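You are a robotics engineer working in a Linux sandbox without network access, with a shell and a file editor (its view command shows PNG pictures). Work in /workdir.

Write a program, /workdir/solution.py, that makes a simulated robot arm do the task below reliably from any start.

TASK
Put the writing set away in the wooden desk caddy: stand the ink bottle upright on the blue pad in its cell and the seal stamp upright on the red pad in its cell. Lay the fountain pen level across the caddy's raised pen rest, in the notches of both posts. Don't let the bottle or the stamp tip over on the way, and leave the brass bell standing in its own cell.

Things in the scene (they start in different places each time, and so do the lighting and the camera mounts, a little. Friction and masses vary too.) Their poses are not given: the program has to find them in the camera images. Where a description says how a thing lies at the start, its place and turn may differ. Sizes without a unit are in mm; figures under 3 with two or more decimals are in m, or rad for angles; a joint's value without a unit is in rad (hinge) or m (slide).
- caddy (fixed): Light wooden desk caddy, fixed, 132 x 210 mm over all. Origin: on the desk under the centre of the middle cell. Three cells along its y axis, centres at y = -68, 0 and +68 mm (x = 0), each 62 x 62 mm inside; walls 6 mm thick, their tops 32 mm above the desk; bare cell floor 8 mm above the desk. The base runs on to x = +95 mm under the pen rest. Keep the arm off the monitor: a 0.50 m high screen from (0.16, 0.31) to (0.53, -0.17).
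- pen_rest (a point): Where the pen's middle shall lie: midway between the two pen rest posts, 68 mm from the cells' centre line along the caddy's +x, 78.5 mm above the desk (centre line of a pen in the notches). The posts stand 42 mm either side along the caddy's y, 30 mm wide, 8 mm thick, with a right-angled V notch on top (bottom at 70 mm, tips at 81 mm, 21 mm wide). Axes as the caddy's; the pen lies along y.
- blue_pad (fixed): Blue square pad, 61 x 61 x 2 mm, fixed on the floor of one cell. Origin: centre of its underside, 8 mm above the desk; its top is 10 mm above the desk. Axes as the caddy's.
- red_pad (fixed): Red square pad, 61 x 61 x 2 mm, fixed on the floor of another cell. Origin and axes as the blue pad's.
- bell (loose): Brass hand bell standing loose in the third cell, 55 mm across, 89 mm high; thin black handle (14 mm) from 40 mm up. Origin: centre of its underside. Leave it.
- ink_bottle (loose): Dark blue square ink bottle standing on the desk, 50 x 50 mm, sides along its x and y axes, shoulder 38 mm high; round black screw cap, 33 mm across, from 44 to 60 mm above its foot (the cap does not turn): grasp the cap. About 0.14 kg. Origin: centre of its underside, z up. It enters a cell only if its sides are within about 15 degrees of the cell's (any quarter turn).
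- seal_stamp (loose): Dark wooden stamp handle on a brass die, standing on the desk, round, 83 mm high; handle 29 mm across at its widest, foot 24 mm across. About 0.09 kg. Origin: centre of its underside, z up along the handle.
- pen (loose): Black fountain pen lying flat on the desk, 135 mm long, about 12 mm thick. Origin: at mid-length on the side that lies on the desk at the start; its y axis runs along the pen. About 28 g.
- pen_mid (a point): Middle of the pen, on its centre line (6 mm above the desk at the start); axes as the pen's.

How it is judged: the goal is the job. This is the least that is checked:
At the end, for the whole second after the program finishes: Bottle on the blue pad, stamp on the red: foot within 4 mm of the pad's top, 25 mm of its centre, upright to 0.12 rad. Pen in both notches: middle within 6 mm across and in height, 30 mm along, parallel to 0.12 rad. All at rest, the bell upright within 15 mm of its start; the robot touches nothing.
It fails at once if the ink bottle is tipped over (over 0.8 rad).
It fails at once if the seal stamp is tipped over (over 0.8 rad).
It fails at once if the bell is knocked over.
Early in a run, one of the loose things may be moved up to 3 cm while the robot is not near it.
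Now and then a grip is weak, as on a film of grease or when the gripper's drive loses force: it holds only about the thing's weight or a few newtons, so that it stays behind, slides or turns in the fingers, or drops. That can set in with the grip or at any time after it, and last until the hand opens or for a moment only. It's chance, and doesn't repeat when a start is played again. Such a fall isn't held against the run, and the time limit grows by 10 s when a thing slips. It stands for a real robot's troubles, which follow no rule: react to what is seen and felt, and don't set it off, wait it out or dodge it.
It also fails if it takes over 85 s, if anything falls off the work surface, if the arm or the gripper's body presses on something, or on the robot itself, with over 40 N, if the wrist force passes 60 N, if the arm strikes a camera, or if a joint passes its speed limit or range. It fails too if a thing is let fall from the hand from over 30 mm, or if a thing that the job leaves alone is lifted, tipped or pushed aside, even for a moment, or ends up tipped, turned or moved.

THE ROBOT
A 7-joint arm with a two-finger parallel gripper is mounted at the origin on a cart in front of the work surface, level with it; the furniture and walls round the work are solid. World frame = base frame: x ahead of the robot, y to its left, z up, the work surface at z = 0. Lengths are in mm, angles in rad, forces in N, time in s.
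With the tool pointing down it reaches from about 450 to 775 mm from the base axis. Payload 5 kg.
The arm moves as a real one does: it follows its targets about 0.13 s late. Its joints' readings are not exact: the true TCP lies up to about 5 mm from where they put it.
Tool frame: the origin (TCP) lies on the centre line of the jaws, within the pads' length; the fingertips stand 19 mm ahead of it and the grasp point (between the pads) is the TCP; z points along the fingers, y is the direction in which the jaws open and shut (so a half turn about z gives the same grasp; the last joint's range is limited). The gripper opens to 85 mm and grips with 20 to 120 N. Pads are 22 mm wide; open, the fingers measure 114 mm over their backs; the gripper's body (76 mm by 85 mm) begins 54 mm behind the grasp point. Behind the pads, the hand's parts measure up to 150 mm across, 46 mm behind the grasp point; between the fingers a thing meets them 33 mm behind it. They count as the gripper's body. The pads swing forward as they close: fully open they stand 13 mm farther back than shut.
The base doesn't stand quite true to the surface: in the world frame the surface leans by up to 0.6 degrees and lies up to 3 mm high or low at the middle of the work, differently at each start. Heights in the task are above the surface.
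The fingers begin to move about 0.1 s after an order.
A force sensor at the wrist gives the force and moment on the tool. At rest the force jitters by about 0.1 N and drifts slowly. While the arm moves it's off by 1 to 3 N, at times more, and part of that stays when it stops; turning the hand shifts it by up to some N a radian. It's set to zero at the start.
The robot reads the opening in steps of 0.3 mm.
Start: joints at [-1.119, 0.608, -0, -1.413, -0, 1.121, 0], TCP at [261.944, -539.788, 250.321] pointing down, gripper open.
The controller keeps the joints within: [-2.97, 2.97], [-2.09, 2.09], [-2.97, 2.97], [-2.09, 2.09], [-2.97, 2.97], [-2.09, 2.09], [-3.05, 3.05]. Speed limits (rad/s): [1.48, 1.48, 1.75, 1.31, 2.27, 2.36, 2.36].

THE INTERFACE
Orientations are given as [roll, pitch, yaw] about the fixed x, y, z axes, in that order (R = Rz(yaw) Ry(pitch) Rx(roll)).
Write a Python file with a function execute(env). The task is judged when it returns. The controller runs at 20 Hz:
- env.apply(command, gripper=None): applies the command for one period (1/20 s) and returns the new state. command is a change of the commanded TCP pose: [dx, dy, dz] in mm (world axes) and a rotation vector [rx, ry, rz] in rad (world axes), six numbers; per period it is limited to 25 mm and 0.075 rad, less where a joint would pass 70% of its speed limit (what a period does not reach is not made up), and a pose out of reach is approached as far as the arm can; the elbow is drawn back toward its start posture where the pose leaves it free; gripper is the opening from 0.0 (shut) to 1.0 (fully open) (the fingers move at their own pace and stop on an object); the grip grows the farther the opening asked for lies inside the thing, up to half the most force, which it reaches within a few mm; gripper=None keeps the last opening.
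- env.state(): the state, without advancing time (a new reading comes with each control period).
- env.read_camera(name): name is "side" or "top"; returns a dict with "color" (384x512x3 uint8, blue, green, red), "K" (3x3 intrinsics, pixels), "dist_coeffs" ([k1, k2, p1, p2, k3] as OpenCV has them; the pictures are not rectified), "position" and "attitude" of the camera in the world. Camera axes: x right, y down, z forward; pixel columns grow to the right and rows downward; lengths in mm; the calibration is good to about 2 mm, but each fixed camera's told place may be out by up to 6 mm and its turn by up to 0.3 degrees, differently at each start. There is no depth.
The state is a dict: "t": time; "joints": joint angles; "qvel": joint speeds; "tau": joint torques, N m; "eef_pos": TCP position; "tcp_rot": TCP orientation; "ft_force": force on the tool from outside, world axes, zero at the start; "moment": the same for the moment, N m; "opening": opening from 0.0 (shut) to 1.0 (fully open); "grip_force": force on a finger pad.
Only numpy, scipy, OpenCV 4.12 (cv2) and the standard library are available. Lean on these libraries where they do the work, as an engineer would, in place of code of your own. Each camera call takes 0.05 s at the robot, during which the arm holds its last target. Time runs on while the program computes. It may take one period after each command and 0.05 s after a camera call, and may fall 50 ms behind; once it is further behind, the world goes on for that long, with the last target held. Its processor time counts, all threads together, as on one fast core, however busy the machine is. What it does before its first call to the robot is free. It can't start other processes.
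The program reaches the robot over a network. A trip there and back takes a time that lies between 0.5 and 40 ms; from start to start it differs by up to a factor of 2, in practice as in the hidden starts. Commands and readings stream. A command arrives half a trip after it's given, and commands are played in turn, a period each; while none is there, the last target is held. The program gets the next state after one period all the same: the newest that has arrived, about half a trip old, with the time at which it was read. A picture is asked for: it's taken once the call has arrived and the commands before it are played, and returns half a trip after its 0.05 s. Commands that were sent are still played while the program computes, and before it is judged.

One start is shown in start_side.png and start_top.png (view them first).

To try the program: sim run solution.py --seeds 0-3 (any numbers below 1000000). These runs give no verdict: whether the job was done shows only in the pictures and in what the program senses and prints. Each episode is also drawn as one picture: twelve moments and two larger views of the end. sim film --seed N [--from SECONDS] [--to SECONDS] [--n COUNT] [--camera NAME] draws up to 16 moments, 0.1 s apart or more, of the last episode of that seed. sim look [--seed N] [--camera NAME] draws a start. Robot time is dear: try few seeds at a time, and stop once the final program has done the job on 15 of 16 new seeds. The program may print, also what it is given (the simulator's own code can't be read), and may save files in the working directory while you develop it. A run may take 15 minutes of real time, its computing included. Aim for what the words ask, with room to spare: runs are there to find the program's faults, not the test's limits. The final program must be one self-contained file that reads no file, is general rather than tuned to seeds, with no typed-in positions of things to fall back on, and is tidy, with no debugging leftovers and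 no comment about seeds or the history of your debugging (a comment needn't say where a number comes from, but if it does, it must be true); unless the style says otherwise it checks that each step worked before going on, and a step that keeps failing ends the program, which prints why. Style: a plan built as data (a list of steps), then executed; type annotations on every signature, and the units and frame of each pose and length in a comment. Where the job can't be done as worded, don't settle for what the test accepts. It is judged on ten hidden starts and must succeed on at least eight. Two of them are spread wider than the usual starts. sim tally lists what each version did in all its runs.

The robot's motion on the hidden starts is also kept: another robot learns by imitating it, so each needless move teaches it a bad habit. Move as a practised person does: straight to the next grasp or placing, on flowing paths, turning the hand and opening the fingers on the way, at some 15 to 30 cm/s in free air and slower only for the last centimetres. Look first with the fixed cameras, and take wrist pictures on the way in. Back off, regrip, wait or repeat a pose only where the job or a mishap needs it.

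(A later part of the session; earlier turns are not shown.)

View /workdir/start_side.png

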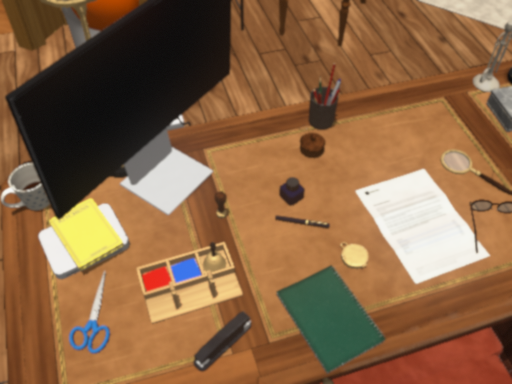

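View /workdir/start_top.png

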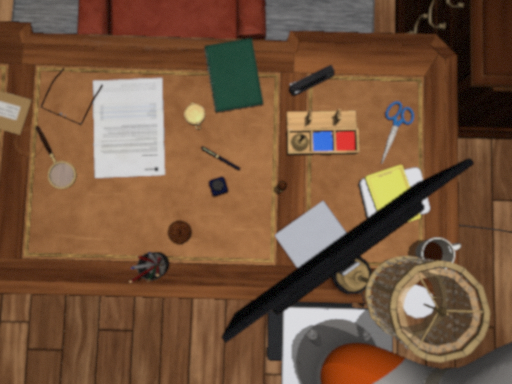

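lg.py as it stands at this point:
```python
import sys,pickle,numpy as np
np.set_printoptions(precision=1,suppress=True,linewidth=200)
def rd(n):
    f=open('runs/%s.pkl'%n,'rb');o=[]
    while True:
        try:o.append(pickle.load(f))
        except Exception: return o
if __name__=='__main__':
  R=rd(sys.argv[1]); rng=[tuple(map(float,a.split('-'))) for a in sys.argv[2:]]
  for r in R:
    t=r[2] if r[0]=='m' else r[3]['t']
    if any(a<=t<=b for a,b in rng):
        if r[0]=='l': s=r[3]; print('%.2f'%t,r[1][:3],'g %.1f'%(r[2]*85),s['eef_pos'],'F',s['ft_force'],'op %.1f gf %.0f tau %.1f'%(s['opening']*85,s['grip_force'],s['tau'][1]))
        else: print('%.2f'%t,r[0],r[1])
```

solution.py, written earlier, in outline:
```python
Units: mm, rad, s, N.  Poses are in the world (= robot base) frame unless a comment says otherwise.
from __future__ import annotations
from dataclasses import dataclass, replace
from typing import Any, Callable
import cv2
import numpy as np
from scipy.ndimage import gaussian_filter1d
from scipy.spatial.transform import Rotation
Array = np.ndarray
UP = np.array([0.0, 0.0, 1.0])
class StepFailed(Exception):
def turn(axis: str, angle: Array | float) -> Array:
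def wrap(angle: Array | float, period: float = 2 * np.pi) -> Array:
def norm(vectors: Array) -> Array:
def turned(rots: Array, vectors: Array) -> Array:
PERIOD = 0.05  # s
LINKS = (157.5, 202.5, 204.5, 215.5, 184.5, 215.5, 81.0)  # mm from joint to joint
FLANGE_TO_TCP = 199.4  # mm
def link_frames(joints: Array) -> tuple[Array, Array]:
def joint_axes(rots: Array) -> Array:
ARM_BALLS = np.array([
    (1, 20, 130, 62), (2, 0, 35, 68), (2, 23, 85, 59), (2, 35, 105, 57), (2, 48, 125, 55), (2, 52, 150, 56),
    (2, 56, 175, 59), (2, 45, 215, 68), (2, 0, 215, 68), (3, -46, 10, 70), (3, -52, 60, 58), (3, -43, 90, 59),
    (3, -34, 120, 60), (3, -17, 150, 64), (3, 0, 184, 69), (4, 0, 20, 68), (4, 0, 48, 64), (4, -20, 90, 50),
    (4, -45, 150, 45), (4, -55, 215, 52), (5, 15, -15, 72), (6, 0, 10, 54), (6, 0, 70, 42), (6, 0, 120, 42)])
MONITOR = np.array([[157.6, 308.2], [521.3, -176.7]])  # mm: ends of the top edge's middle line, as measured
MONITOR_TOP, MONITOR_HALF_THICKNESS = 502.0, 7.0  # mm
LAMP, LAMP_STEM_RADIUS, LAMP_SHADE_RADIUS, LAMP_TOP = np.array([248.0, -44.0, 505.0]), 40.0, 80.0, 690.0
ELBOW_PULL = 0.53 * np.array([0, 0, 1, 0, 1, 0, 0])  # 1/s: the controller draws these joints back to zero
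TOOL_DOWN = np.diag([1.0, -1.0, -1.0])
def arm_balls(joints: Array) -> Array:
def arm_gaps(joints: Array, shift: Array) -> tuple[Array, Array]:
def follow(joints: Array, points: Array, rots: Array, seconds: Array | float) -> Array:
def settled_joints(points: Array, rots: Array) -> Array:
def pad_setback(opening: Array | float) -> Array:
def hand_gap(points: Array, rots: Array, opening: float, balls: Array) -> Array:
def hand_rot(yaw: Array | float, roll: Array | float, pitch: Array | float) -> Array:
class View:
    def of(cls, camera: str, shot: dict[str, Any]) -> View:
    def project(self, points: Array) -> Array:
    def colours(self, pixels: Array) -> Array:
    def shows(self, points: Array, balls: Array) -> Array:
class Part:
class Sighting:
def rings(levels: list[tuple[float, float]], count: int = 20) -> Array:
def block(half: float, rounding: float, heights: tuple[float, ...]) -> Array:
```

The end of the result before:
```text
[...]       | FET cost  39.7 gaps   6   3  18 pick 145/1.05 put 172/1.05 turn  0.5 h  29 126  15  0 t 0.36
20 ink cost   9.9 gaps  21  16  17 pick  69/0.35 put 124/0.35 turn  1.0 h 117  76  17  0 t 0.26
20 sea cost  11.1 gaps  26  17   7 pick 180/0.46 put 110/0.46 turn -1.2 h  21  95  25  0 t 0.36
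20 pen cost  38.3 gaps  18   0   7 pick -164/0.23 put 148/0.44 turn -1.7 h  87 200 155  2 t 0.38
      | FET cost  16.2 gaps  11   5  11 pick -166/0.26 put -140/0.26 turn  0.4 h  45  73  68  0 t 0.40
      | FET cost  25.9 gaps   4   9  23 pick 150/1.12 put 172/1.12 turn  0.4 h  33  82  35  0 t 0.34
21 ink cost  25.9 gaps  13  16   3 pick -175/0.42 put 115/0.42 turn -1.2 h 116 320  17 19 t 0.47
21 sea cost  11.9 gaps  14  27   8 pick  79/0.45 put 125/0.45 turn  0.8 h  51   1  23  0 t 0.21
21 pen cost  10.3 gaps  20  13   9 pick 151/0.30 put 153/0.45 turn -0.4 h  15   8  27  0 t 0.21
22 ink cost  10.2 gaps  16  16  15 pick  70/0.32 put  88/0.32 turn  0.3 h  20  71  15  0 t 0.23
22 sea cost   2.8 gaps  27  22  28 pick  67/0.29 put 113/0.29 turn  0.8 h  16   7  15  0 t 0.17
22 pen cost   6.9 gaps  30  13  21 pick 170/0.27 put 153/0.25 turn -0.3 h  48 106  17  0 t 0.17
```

```bash
cd /workdir && time sim run dev.py --seeds 0-3
```

```text
seed 0: ran (34.34 s, 2.3 s of it while the program computed)
  peaks (forces smoothed over 0.04 s; joint_speed as a share of its limit): {'wrist_N': 14.8, 'joint_speed': 0.43}
  printed:
    log r135800
      0.0 ink bottle cost 16.9 gaps 17 20 6 pick  71/0.45 put 119/0.45 h [76. 61. 15.  1.] [413. 214.] [636.  25.]
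            track ink bottle 16.6
      7.1 ink bottle cost 12.1 gaps 23 23 5 pick  68/0.43 put 116/0.43 h [19.  4. 15.  0.] [420. 228.] [634.  25.]
      8.5   reach    gap 24.4 end 24.4 shade -12 F 3 open 52.0 grip 0 q6 1.08 err 4.2 
      9.0   grip     gap 23.9 end 24.3 shade 36 F 10 open 30.2 grip 58 q6 1.07 err 0.3 [-4.1 -0.  12.8]
            land touched 1.4
     13.7   carry    gap 3.6 end 3.8 shade -62 F 18 open 30.2 grip 59 q6 0.70 err 0.3 
     14.0   release  gap 3.9 end 4.2 shade -14 F 2 open 44.9 grip 0 q6 0.70 err 0.0 
     14.0 seal stamp cost 20.7 gaps 14 18 2 pick 125/0.50 put 112/0.50 h [15. 10. 18.  0.] [416. 396.] [632. -44.]
     17.0   reach    gap 4.2 end 20.7 shade -25 F 2 open 47.9 grip 0 q6 0.70 err 4.9 
     17.5   grip     gap 19.4 end 19.4 shade 123 F 7 open 25.7 grip 59 q6 1.00 err 0.2 [-4.2  0.  11.2]
            land cramped 4.9
     23.1   carry    gap 2.2 end 2.2 shade -33 F 7 open 25.7 grip 59 q6 0.67 err 1.1 
     23.5   release  gap 1.7 end 1.7 shade -12 F 2 open 41.1 grip 0 q6 0.67 err 0.0 
     23.5 pen cost 18.0 gaps 11 11 4 pick 179/0.29 put 157/0.42 h [76.  3. 82.  0.] [554. 370.] [704.  21.]
            land touched 2.2
            desk touch surprise 1.4
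     27.0   reach    gap 1.2 end 13.4 shade -35 F 19 open 28.1 grip 0 q6 0.50 err 0.2 
     27.5   grip     gap 12.6 end 12.6 shade 30 F 10 open 9.2 grip 60 q6 0.49 err 0.3 [-3.4  0.  18.7]
            land touched 2.0
     31.6   carry    gap 5.9 end 5.9 shade -15 F 10 open 9.2 grip 59 q6 0.43 err 0.3 
     31.9   release  gap 5.7 end 5.7 shade -13 F 3 open 23.9 grip 0 q6 0.43 err 0.1 
            home ink bottle False [None, '[-9.   4.8] v0.67 s0.46 y0.04']
    The ink bottle was put down in its place, but the cameras do not show it there.
            home seal stamp True [None, '[-5.3  7.7] v1.00 s0.64 y-0.00']
            home pen True [None, '[ 0.4 -2.5] v1.00 s0.90 y0.01']
     32.7   withdraw gap 5.5 end 9.4 shade -36 F 2 open 23.9 grip 0 q6 0.44 err 0.2 
seed 1: ran (33.09 s, 1.78 s of it while the program computed)
  peaks (forces smoothed over 0.04 s; joint_speed as a share of its limit): {'wrist_N': 15.58, 'joint_speed': 0.42}
  printed:
    log r139528
      0.0 ink bottle cost 10.3 gaps 15 16 13 pick 122/0.39 put  71/0.39 h [156.  63.  15.   0.] [407. 346.] [541.  70.]
            track ink bottle 21.6
      6.9 ink bottle cost 7.9 gaps 17 11 12 pick 116/0.37 put  65/0.37 h [235.  20.  26.   0.] [398. 329.] [542.  71.]
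      8.5   reach    gap 11.9 end 11.9 shade 1 F 3 open 52.0 grip 0 q6 0.87 err 5.0 
      9.0   grip     gap 11.4 end 11.4 shade 75 F 13 open 30.4 grip 58 q6 0.85 err 0.3 [-3.3 -0.  12.2]
            land touched -0.8
     13.5   carry    gap 10.3 end 10.5 shade -20 F 13 open 31.0 grip 32 q6 0.85 err 0.3 
     13.8   release  gap 10.1 end 10.6 shade -11 F 2 open 44.9 grip 0 q6 1.02 err 0.0 
     13.8 seal stamp cost 6.7 gaps 27 18 26 pick -158/0.35 put  85/0.35 h [26.  0. 29.  0.] [533. 477.] [492. 197.]
     17.4   reach    gap 10.6 end 19.8 shade -21 F 3 open 47.9 grip 0 q6 0.56 err 3.8 
     17.9   grip     gap 18.1 end 18.3 shade 42 F 4 open 26.0 grip 59 q6 0.54 err 0.2 [-4.1 -0.   2.2]
     18.1   carry    gap 18.3 end 18.6 shade 48 F 4 open 27.5 grip 15 q6 0.54 err 2.4 
    Trying again: the grip on the seal stamp went weak.
     18.7   set_back gap 18.6 end 18.8 shade 49 F 2 open 47.9 grip 0 q6 0.53 err 0.0 
     19.2   grip     gap 18.6 end 18.6 shade 54 F 4 open 26.0 grip 59 q6 0.52 err 0.2 [-4.2 -0.   2.1]
            land touched -0.4
     23.1   carry    gap 18.5 end 25.3 shade 56 F 20 open 26.0 grip 59 q6 0.52 err 0.3 
     23.4   release  gap 25.4 end 26.7 shade 54 F 2 open 41.1 grip 0 q6 0.93 err 0.1 
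     23.4 pen cost 13.0 gaps 19 6 28 pick -176/0.35 put 108/0.21 h [46.  0. 32.  0.] [617. 262.] [580. 158.]
            land touched 1.8
            desk touch surprise 0.7
     26.1   reach    gap 7.5 end 7.9 shade 8 F 19 open 28.1 grip 1 q6 0.32 err 0.2 
     26.5   grip     gap 6.7 end 6.7 shade 21 F 10 open 8.9 grip 60 q6 0.32 err 0.3 [-4.7  0.  19. ]
     26.7   carry    gap 6.6 end 6.6 shade 22 F 10 open 11.2 grip 11 q6 0.32 err 0.9 
    Trying again: the grip on the pen went weak.
            land touched 0.5
            desk touch surprise -0.2
     27.4   set_back gap 5.9 end 6.3 shade 22 F 17 open 28.1 grip 1 q6 0.32 err 0.5 
     27.9   grip     gap 5.0 end 5.0 shade 24 F 10 open 9.2 grip 60 q6 0.32 err 0.3 [-4.7  0.  18.3]
            land touched 1.5
     30.5   carry    gap 5.0 end 28.2 shade -2 F 10 open 9.2 grip 59 q6 0.32 err 0.3 
     30.8   release  gap 28.3 end 28.3 shade 11 F 2 open 23.9 grip 0 q6 0.84 err 0.0 
            home ink bottle True ['[-3.  -1.3] v0.42 s0.82 y0.01', '[-2.8 -0.9] v0.72 s0.79 y-0.07']
            home seal stamp False [None, None]
    The seal stamp was put down in its place, but the cameras do not show it there.
            home pen True [None, '[ 1.  -0.3] v0.92 s0.79 y0.01']
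     31.6   withdraw gap 28.3 end 39.9 shade -6 F 2 open 23.9 grip 0 q6 0.84 err 0.2 
seed 2: ran (30.52 s, 1.63 s of it while the program computed)
  peaks (forces smoothed over 0.04 s; joint_speed as a share of its limit): {'wrist_N': 18.03, 'joint_speed': 0.41}
  printed:
    log r119275
      0.0 ink bottle cost 9.0 gaps 18 29 14 pick -168/0.36 put 115/0.36 h [218.  60.  20.   0.] [513. 414.] [600.  66.]
            track seal stamp 29.2
      8.3   reach    gap 30.5 end 30.5 shade -19 F 3 open 52.0 grip 0 q6 0.43 err 3.9 
      8.9   grip     gap 30.0 end 30.0 shade 56 F 9 open 30.4 grip 59 q6 0.42 err 0.4 [-3.9  0.  11.8]
            land touched -1.1
     12.8   carry    gap 14.1 end 14.5 shade 9 F 22 open 30.4 grip 59 q6 0.42 err 0.2 
     13.1   release  gap 14.2 end 14.9 shade 8 F 1 open 44.9 grip 0 q6 0.67 err 0.0 
     13.1 seal stamp cost 4.2 gaps 23 28 19 pick 120/0.32 put 118/0.32 h [24. 10. 22.  0.] [449. 379.] [597. 134.]
     15.7   reach    gap 14.8 end 31.2 shade 2 F 3 open 47.9 grip 0 q6 0.67 err 4.2 
     16.2   grip     gap 28.7 end 28.8 shade 95 F 5 open 26.0 grip 59 q6 0.89 err 0.3 [-4.1  0.  -0. ]
            land touched -0.2
     19.4   carry    gap 20.0 end 20.2 shade 10 F 22 open 26.0 grip 59 q6 0.74 err 0.4 
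     19.7   release  gap 20.1 end 20.4 shade 10 F 1 open 41.1 grip 0 q6 0.74 err 0.0 
     19.7 pen cost 10.6 gaps 20 11 13 pick 170/0.23 put 150/0.30 h [21.  0. 27.  0.] [595. 261.] [665.  67.]
            land touched 2.0
            desk touch surprise 1.9
     22.8   reach    gap 10.0 end 11.5 shade -31 F 21 open 28.1 grip 0 q6 0.53 err 0.2 
     23.3   grip     gap 11.5 end 12.2 shade -8 F 8 open 9.2 grip 59 q6 0.52 err 0.2 [-3.3  0.  17.9]
            land touched -0.5
     27.7   carry    gap 12.1 end 15.7 shade -20 F 21 open 9.2 grip 59 q6 0.52 err 0.2 
     28.0   release  gap 15.7 end 17.3 shade -6 F 4 open 23.9 grip 0 q6 0.58 err 0.1 
            home ink bottle False [None, '[ 7.1 -0.9] v0.67 s0.52 y0.22']
    The ink bottle was put down in its place, but the cameras do not show it there.
            home seal stamp False [None, '[-1.1  0.7] v1.00 s0.48 y-0.00']
    The seal stamp was put down in its place, but the cameras do not show it there.
            home pen True [None, '[ 0.9 -3.1] v1.00 s0.74 y0.01']
     28.8   withdraw gap 17.3 end 25.6 shade -31 F 1 open 23.9 grip 0 q6 0.58 err 0.2 
seed 3: ran (34.03 s, 1.67 s of it while the program computed)
  peaks (forces smoothed over 0.04 s; joint_speed as a share of its limit): {'wrist_N': 16.63, 'joint_speed': 0.42}
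  printed:
    log r120164
      0.0 ink bottle cost 12.9 gaps 8 10 13 pick  94/0.35 put 124/0.35 h [24. 77. 15.  0.] [347. 314.] [637.  82.]
            track ink bottle 22.4
      6.8 ink bottle cost 7.5 gaps 16 25 15 pick  14/0.47 put 134/0.47 h [85. 21. 17.  0.] [323. 315.] [636.  82.]
      9.2   reach    gap 27.0 end 27.0 shade -11 F 3 open 52.0 grip 0 q6 1.10 err 4.3 
      9.7   grip     gap 26.7 end 26.7 shade 32 F 11 open 30.2 grip 58 q6 1.09 err 0.3 [ 3.4  0.  14.1]
            land touched 0.4
     14.1   carry    gap 10.8 end 11.8 shade -32 F 15 open 30.2 grip 59 q6 0.57 err 0.2 
     14.4   release  gap 11.1 end 11.7 shade -6 F 2 open 44.9 grip 0 q6 0.56 err 0.0 
     14.4 seal stamp cost 9.6 gaps 26 17 8 pick -127/0.36 put 135/0.36 h [16.  8. 36.  0.] [556. 452.] [650.  15.]
     17.1   reach    gap 11.7 end 18.5 shade -10 F 3 open 47.9 grip 0 q6 0.47 err 3.2 
     17.6   grip     gap 17.0 end 17.2 shade 34 F 5 open 26.0 grip 59 q6 0.46 err 0.3 [-4.5 -0.   7.6]
            land touched -2.1
     22.1   carry    gap 6.4 end 8.5 shade -9 F 20 open 26.0 grip 59 q6 0.46 err 0.3 
     22.5   release  gap 8.7 end 9.1 shade -10 F 1 open 41.1 grip 0 q6 0.54 err 0.0 
     22.5 pen cost 17.5 gaps 14 14 6 pick -160/0.27 put 168/0.34 h [48. 94. 15.  0.] [563. 327.] [717.  29.]
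            land touched 1.3
            desk touch surprise 0.8
     26.6   reach    gap 8.5 end 14.0 shade -58 F 17 open 28.1 grip 0 q6 0.37 err 0.3 
     27.1   grip     gap 14.0 end 14.8 shade 2 F 9 open 9.2 grip 59 q6 0.37 err 0.3 [-3.   0.  18.2]
            land touched 0.3
     31.4   carry    gap 5.3 end 8.2 shade -29 F 9 open 9.2 grip 59 q6 0.37 err 0.2 
     31.7   release  gap 7.9 end 7.9 shade -31 F 2 open 23.9 grip 0 q6 0.52 err 0.0 
            home ink bottle True [None, '[-5.7 -0.7] v0.47 s0.71 y-0.03']
            home seal stamp False [None, '[ 0.8 -3.7] v0.92 s0.48 y-0.00']
    The seal stamp was put down in its place, but the cameras do not show it there.
            home pen True [None, '[ -0.7 -13.3] v0.93 s0.67 y-0.00']
     32.5   withdraw gap 8.0 end 16.9 shade -55 F 3 open 23.9 grip 0 q6 0.52 err 0.2 
seed 0 drawn, picture: /workdir/pics/film_39_0.png
seed 1 drawn, picture: /workdir/pics/film_39_1.png
seed 2 drawn, picture: /workdir/pics/film_39_2.png
seed 3 drawn, picture: /workdir/pics/film_39_3.png
4 run

real	1m10.904s
user	0m0.034s
sys	0m0.016s
```

View /workdir/pics/film_39_0.png

```bash
cd /workdir && cat > fin.py <<'EOF'
from lg import *
import cv2, util as U
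from solution import *
ims=[]
for n in sys.argv[1:]:
    R=[r for r in rd(n) if r[0]=='c']
    S,_=find_caddy([View.of(r[1],r[2]) for r in R[:2]])
    col=[]
    for r in R[-2:]:
        c=U.proj(r[2],S[0].point+[30,0,45])[0]
        col.append(cv2.resize(cv2.getRectSubPix(r[2]['color'],(110,90),tuple(map(float,c))),None,fx=4,fy=4,interpolation=cv2.INTER_CUBIC))
    ims.append(col[1])
while len(ims)%4: ims.append(0*ims[0])
cv2.imwrite('pics/a.png',np.vstack([np.hstack(ims[i:i+4]) for i in range(0,len(ims),4)]))
EOF
python3 fin.py r135800 r139528 r119275 r120164; python3 lg.py r139528 12.5-13.6 17.7-18.8 26.4-27.0;  python3 lg.py r135800 23.3-25
```

View /workdir/pics/a.png

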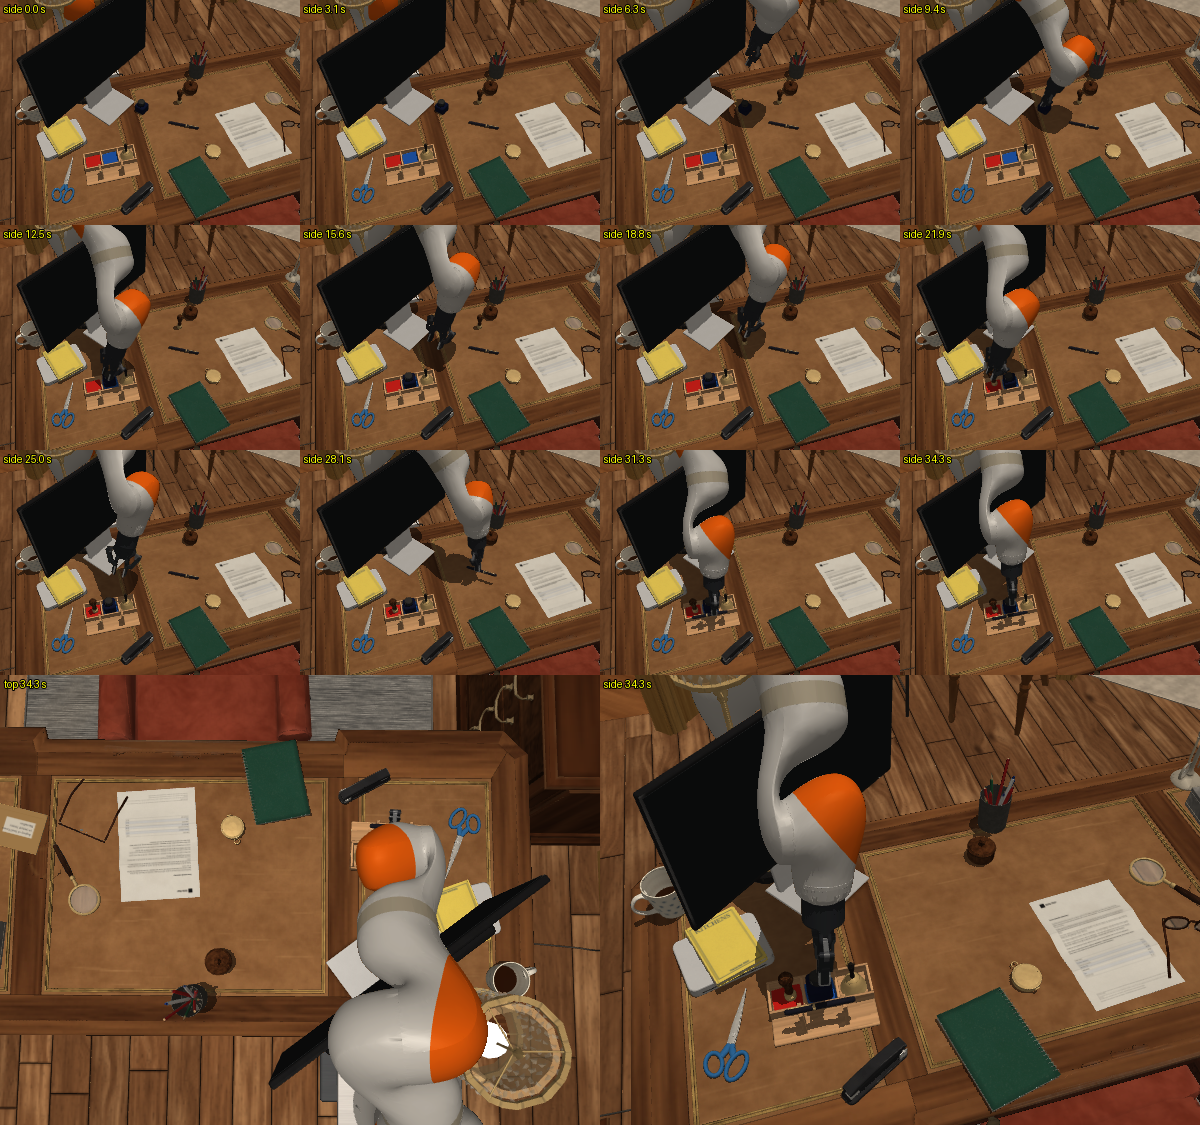

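```text
12.53 [ 0.  -0.  -0.8] g 25.0 [542.8  71.7  85.3] F [-0.6  0.4 -0.5] op 31.0 gf 32 tau -64.8
12.57 [ 0.  -0.  -0.8] g 25.0 [542.8  71.7  84.5] F [-0.5  0.7 -0.5] op 31.0 gf 32 tau -64.9
12.62 [ 0.  -0.  -0.8] g 25.0 [542.8  71.7  83.8] F [-0.5  0.7 -0.8] op 31.0 gf 32 tau -64.9
12.68 [ 0.  -0.  -0.8] g 25.0 [542.8  71.7  83. ] F [-0.5  0.8 -0.3] op 31.0 gf 32 tau -64.9
12.72 [ 0.  -0.  -0.8] g 25.0 [542.8  71.7  82.3] F [-0.8  0.2 -0.7] op 31.0 gf 32 tau -65.0
12.78 [ 0.  -0.  -0.8] g 25.0 [542.8  71.7  81.5] F [-0.8  0.4 -0.9] op 31.0 gf 32 tau -65.0
12.82 [ 0.  -0.  -0.8] g 25.0 [542.8  71.7  80.8] F [-0.6  0.5 -1. ] op 31.0 gf 32 tau -65.0
12.88 [ 0.  -0.  -0.8] g 25.0 [542.8  71.7  80. ] F [-0.3  0.5 -1.2] op 31.0 gf 32 tau -65.0
12.93 [ 0.  -0.  -0.8] g 25.0 [542.8  71.7  79.3] F [-0.1  0.3 -1. ] op 31.0 gf 32 tau -65.1
12.97 [ 0.  -0.  -0.8] g 25.0 [542.8  71.7  78.5] F [-0.1  0.3 -0.9] op 31.0 gf 32 tau -65.1
13.03 [ 0.  -0.  -0.8] g 25.0 [542.8  71.7  77.8] F [-0.7  0.2 -0.7] op 31.0 gf 32 tau -65.1
13.07 [ 0.  -0.  -0.8] g 25.0 [542.8  71.7  77. ] F [-0.5  0.7 -0.9] op 31.0 gf 32 tau -65.2
13.12 [ 0.   0.  -0.8] g 25.0 [542.8  71.7  76.3] F [-0.3  0.5 -0.8] op 31.0 gf 32 tau -65.2
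13.18 [ 0.   0.  -0.5] g 25.0 [542.8  71.7  75.5] F [-0.6  0.4 -1.1] op 31.0 gf 32 tau -65.6
13.22 [ 0.   0.  -0.5] g 25.0 [542.8  71.7  74.8] F [-0.4  0.3 -1.1] op 31.0 gf 32 tau -65.9
13.28 [ 0.  -0.  -0.5] g 25.0 [542.8  71.7  74.3] F [-0.3  0.6 -1.1] op 31.0 gf 32 tau -65.7
13.32 [ 0.  -0.  -0.5] g 25.0 [542.8  71.7  73.7] F [-0.1  0.7 -1.2] op 31.0 gf 32 tau -65.5
13.38 [ 0.  -0.  -0.5] g 25.0 [542.8  71.7  73.3] F [-0.2  0.6 -0.9] op 31.0 gf 32 tau -65.4
13.43 [ 0.  -0.  -0.5] g 25.0 [542.9  71.7  72.9] F [-0.4  1.   4.2] op 31.0 gf 32 tau -62.0
13.47 [0.  0.  3.2] g 25.0 [542.9  71.7  72.5] F [-0.2  1.1  3.4] op 31.0 gf 33 tau -67.0
13.53 [ 0.  -0.  -1.8] g 25.0 [542.8  71.7  72.8] F [-0.3  0.5 -1.6] op 31.0 gf 32 tau -67.3
13.53 m release
13.57 [0. 0. 0.] g 45.0 [542.9  71.7  73.3] F [-0.3  0.4 -0.5] op 31.0 gf 32 tau -61.8
17.73 [0. 0. 0.] g 21.0 [535.7 478.5  72.1] F [0.1 1.4 0.3] op 28.4 gf 0 tau -68.7
17.80 c top
17.86 c side
17.91 [0. 0. 0.] g 21.0 [535.8 478.6  72.3] F [-0.1  1.1  4.3] op 26.0 gf 59 tau -66.3
17.91 m carry
17.96 [0. 0. 0.] g 21.0 [535.8 478.5  72.3] F [-0.2  1.3  4. ] op 26.0 gf 59 tau -66.4
18.01 [-0.   0.   0.3] g 21.0 [535.8 478.6  72.3] F [-0.1  1.5  3.8] op 26.0 gf 59 tau -66.8
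18.06 [-0.  -0.   0.8] g 21.0 [535.8 478.5  72.3] F [ 0.3  1.6 -0.1] op 26.9 gf 32 tau -69.3
18.11 [-0.  -0.3  1.6] g 21.0 [535.7 478.4  72.4] F [ 0.3  1.5 -0.6] op 27.5 gf 15 tau -72.2
18.11 m set_back
18.16 [ 0.1  0.2 -0.8] g 21.0 [535.6 478.3  73.1] F [ 0.   1.  -0.1] op 27.5 gf 13 tau -68.9
18.21 [ 0.   0.1 -0.8] g 21.0 [535.7 478.3  73.7] F [0.1 1.  0.3] op 27.5 gf 13 tau -65.2
18.26 [ 0.   0.1 -0.7] g 21.0 [535.7 478.4  73.8] F [0.3 0.9 0.2] op 27.5 gf 13 tau -66.7
18.31 [ 0.   0.  -0.3] g 21.0 [535.7 478.5  73.4] F [ 0.2  0.8 -0.2] op 27.5 gf 13 tau -68.6
18.36 [0. 0. 0.] g 48.0 [535.7 478.5  72.9] F [-0.   1.1 -0.3] op 27.5 gf 13 tau -70.0
18.41 [0. 0. 0.] g 48.0 [535.7 478.5  72.5] F [ 0.1  0.9 -0.3] op 27.5 gf 13 tau -70.2
18.46 [0. 0. 0.] g 48.0 [535.7 478.6  72.4] F [-0.3  0.8  0.7] op 32.2 gf 0 tau -69.1
18.51 [0. 0. 0.] g 48.0 [535.7 478.6  72.3] F [-0.3  1.   0.5] op 39.6 gf 0 tau -68.9
18.56 [0. 0. 0.] g 48.0 [535.7 478.6  72.3] F [-0.3  0.8  0.4] op 46.7 gf 0 tau -68.7
18.61 [0. 0. 0.] g 48.0 [535.7 478.6  72.3] F [-0.1  1.1  0.4] op 47.9 gf 0 tau -68.7
18.66 [ 0.  0. -0.] g 48.0 [535.8 478.6  72.3] F [-0.2  1.   0.5] op 47.9 gf 0 tau -68.7
18.66 m grip
18.71 [0. 0. 0.] g 44.0 [535.8 478.6  72.3] F [-0.2  0.9  0.4] op 47.9 gf 0 tau -68.6
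18.76 [0. 0. 0.] g 40.0 [535.7 478.6  72.3] F [-0.1  0.8  0.4] op 47.9 gf 0 tau -68.7
26.43 c top
26.49 c side
26.54 [0. 0. 0.] g 4.0 [599.9 274.8  25.1] F [-2.9 -0.4  9.2] op 8.9 gf 60 tau -59.5
26.54 m carry
26.59 [0. 0. 0.] g 4.0 [599.9 274.8  25.1] F [0.  0.9 3.5] op 8.9 gf 59 tau -61.9
26.64 [-0.   0.   0.3] g 4.0 [599.9 274.8  25. ] F [-0.5  0.4  5.3] op 8.9 gf 60 tau -61.7
26.69 [-0.   0.   0.8] g 4.0 [599.8 274.7  25. ] F [0.  0.2 0.3] op 11.2 gf 11 tau -65.7
26.69 m set_back
26.74 [ 0.1  0.  -0.8] g 4.0 [599.7 274.7  25.1] F [ 0.  -0.1  0. ] op 11.8 gf 2 tau -64.2
26.79 [ 0.   0.  -0.1] g 4.0 [599.8 274.7  25.3] F [0.1 0.2 0.6] op 11.8 gf 1 tau -62.7
26.84 [0. 0. 0.] g 28.0 [599.8 274.7  25.2] F [-0.1  0.1  0.4] op 11.8 gf 1 tau -64.3
26.89 [0. 0. 0.] g 28.0 [599.8 274.7  25.2] F [-0.1  0.2  0.4] op 11.8 gf 1 tau -64.6
26.94 [0. 0. 0.] g 28.0 [599.8 274.7  25.1] F [0.4 0.6 0.8] op 16.6 gf 1 tau -64.5
26.99 [0. 0. 0.] g 28.0 [600.1 275.   25.3] F [4.9 4.5 6.5] op 23.6 gf 3 tau -58.7
23.35 c top
23.41 c side
23.46 [0. 0. 0.] g 41.0 [628.9 -33.9  96.1] F [-0.2  0.1 -0.4] op 41.1 gf 0 tau -62.8
23.46 m choose
23.46 m reach
23.78 [0. 0. 0.] g 41.0 [628.9 -33.9  96.1] F [-0.1  0.  -0.4] op 41.1 gf 0 tau -62.8
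23.83 [0.  0.  0.3] g 41.0 [628.9 -33.9  96.1] F [-0.2 -0.1 -0.6] op 41.1 gf 0 tau -63.1
23.88 [ 0.  -0.   0.8] g 41.0 [628.9 -33.9  96.2] F [-0.2  0.1 -0.8] op 41.1 gf 0 tau -64.1
23.93 [-0.  -0.   1.8] g 41.0 [628.9 -33.9  96.5] F [ 0.1  0.1 -1.2] op 41.1 gf 0 tau -65.6
23.98 [-0. -0.  3.] g 41.0 [628.9 -33.9  97.2] F [-0.  -0.1 -1.4] op 41.1 gf 0 tau -67.3
24.03 [-0.  -0.   4.5] g 41.0 [628.8 -34.   98.7] F [-0.1 -0.1 -1.9] op 41.1 gf 0 tau -68.9
24.08 [-0.   0.2  5.7] g 41.0 [628.8 -33.9 101.3] F [-0.  -0.1 -2.1] op 41.1 gf 0 tau -69.8
24.13 [-0.2  0.7  6.7] g 41.0 [628.8 -33.9 105.1] F [ 0.2 -0.  -1.7] op 41.1 gf 0 tau -69.8
24.18 [-0.4  1.7  7.2] g 41.0 [628.8 -33.6 110.1] F [ 0.1 -0.4 -1.2] op 41.1 gf 0 tau -69.0
24.23 [-0.7  3.2  7.5] g 41.0 [628.6 -32.8 116. ] F [ 1.  -0.3 -1.4] op 41.1 gf 0 tau -68.0
24.28 [-1.1  4.9  7.5] g 41.0 [628.3 -31.4 122.7] F [ 1.  -0.8 -0.6] op 41.1 gf 0 tau -66.8
24.33 [-1.5  6.7  7.6] g 28.0 [627.7 -28.8 129.9] F [ 0.4 -1.8 -0.4] op 41.1 gf 0 tau -65.8
24.38 [-1.8  8.1  7.6] g 28.0 [626.9 -24.6 137.2] F [-0.4 -1.2 -1.1] op 41.1 gf 0 tau -64.8
24.43 [-2.   9.1  7.6] g 28.0 [625.6 -18.8 144.7] F [-0.  -1.9 -0.3] op 36.4 gf 0 tau -63.7
24.48 [-2.1  9.6  7.6] g 28.0 [624.1 -11.6 152.2] F [-0.6 -1.4 -0.9] op 29.3 gf 0 tau -62.2
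24.53 [-2.2  9.8  7.6] g 28.0 [622.3  -3.4 159.8] F [-0.1 -1.7  0.2] op 28.1 gf 0 tau -60.7
24.58 [-2.2  9.8  7.4] g 28.0 [620.3   5.7 167.3] F [-0.4 -0.4  0.5] op 28.1 gf 0 tau -59.0
24.63 [-2.2  9.8  6.9] g 28.0 [618.2  15.1 174.8] F [-0.6  0.4 -0.6] op 28.1 gf 0 tau -57.1
24.68 [-2.2  9.8  5.9] g 28.0 [616.1  24.7 182.2] F [-1.2  0.8  0.1] op 28.1 gf 0 tau -54.7
24.73 [-2.2  9.8  4.4] g 28.0 [613.9  34.5 189.1] F [-1.8 -0.5 -0.2] op 28.1 gf 0 tau -52.0
24.78 [-2.2  9.8  2.6] g 28.0 [611.8  44.2 195.1] F [-1.8 -0.   0.8] op 28.1 gf 0 tau -49.3
24.83 [-2.2  9.8  0.8] g 28.0 [609.6  54.  200. ] F [-0.5  0.4 -0.1] op 28.1 gf 0 tau -47.2
24.88 [-2.2  9.8 -0.7] g 28.0 [607.5  63.7 203.3] F [-0.7  0.5  0.8] op 28.1 gf 0 tau -46.2
24.93 [-2.2  9.8 -1.8] g 28.0 [605.3  73.5 205. ] F [-0.8  0.6  0. ] op 28.1 gf 0 tau -46.6
24.98 [-2.2  9.8 -2.3] g 28.0 [603.1  83.2 205.3] F [-1.3 -0.9  0.4] op 28.1 gf 0 tau -47.9
```

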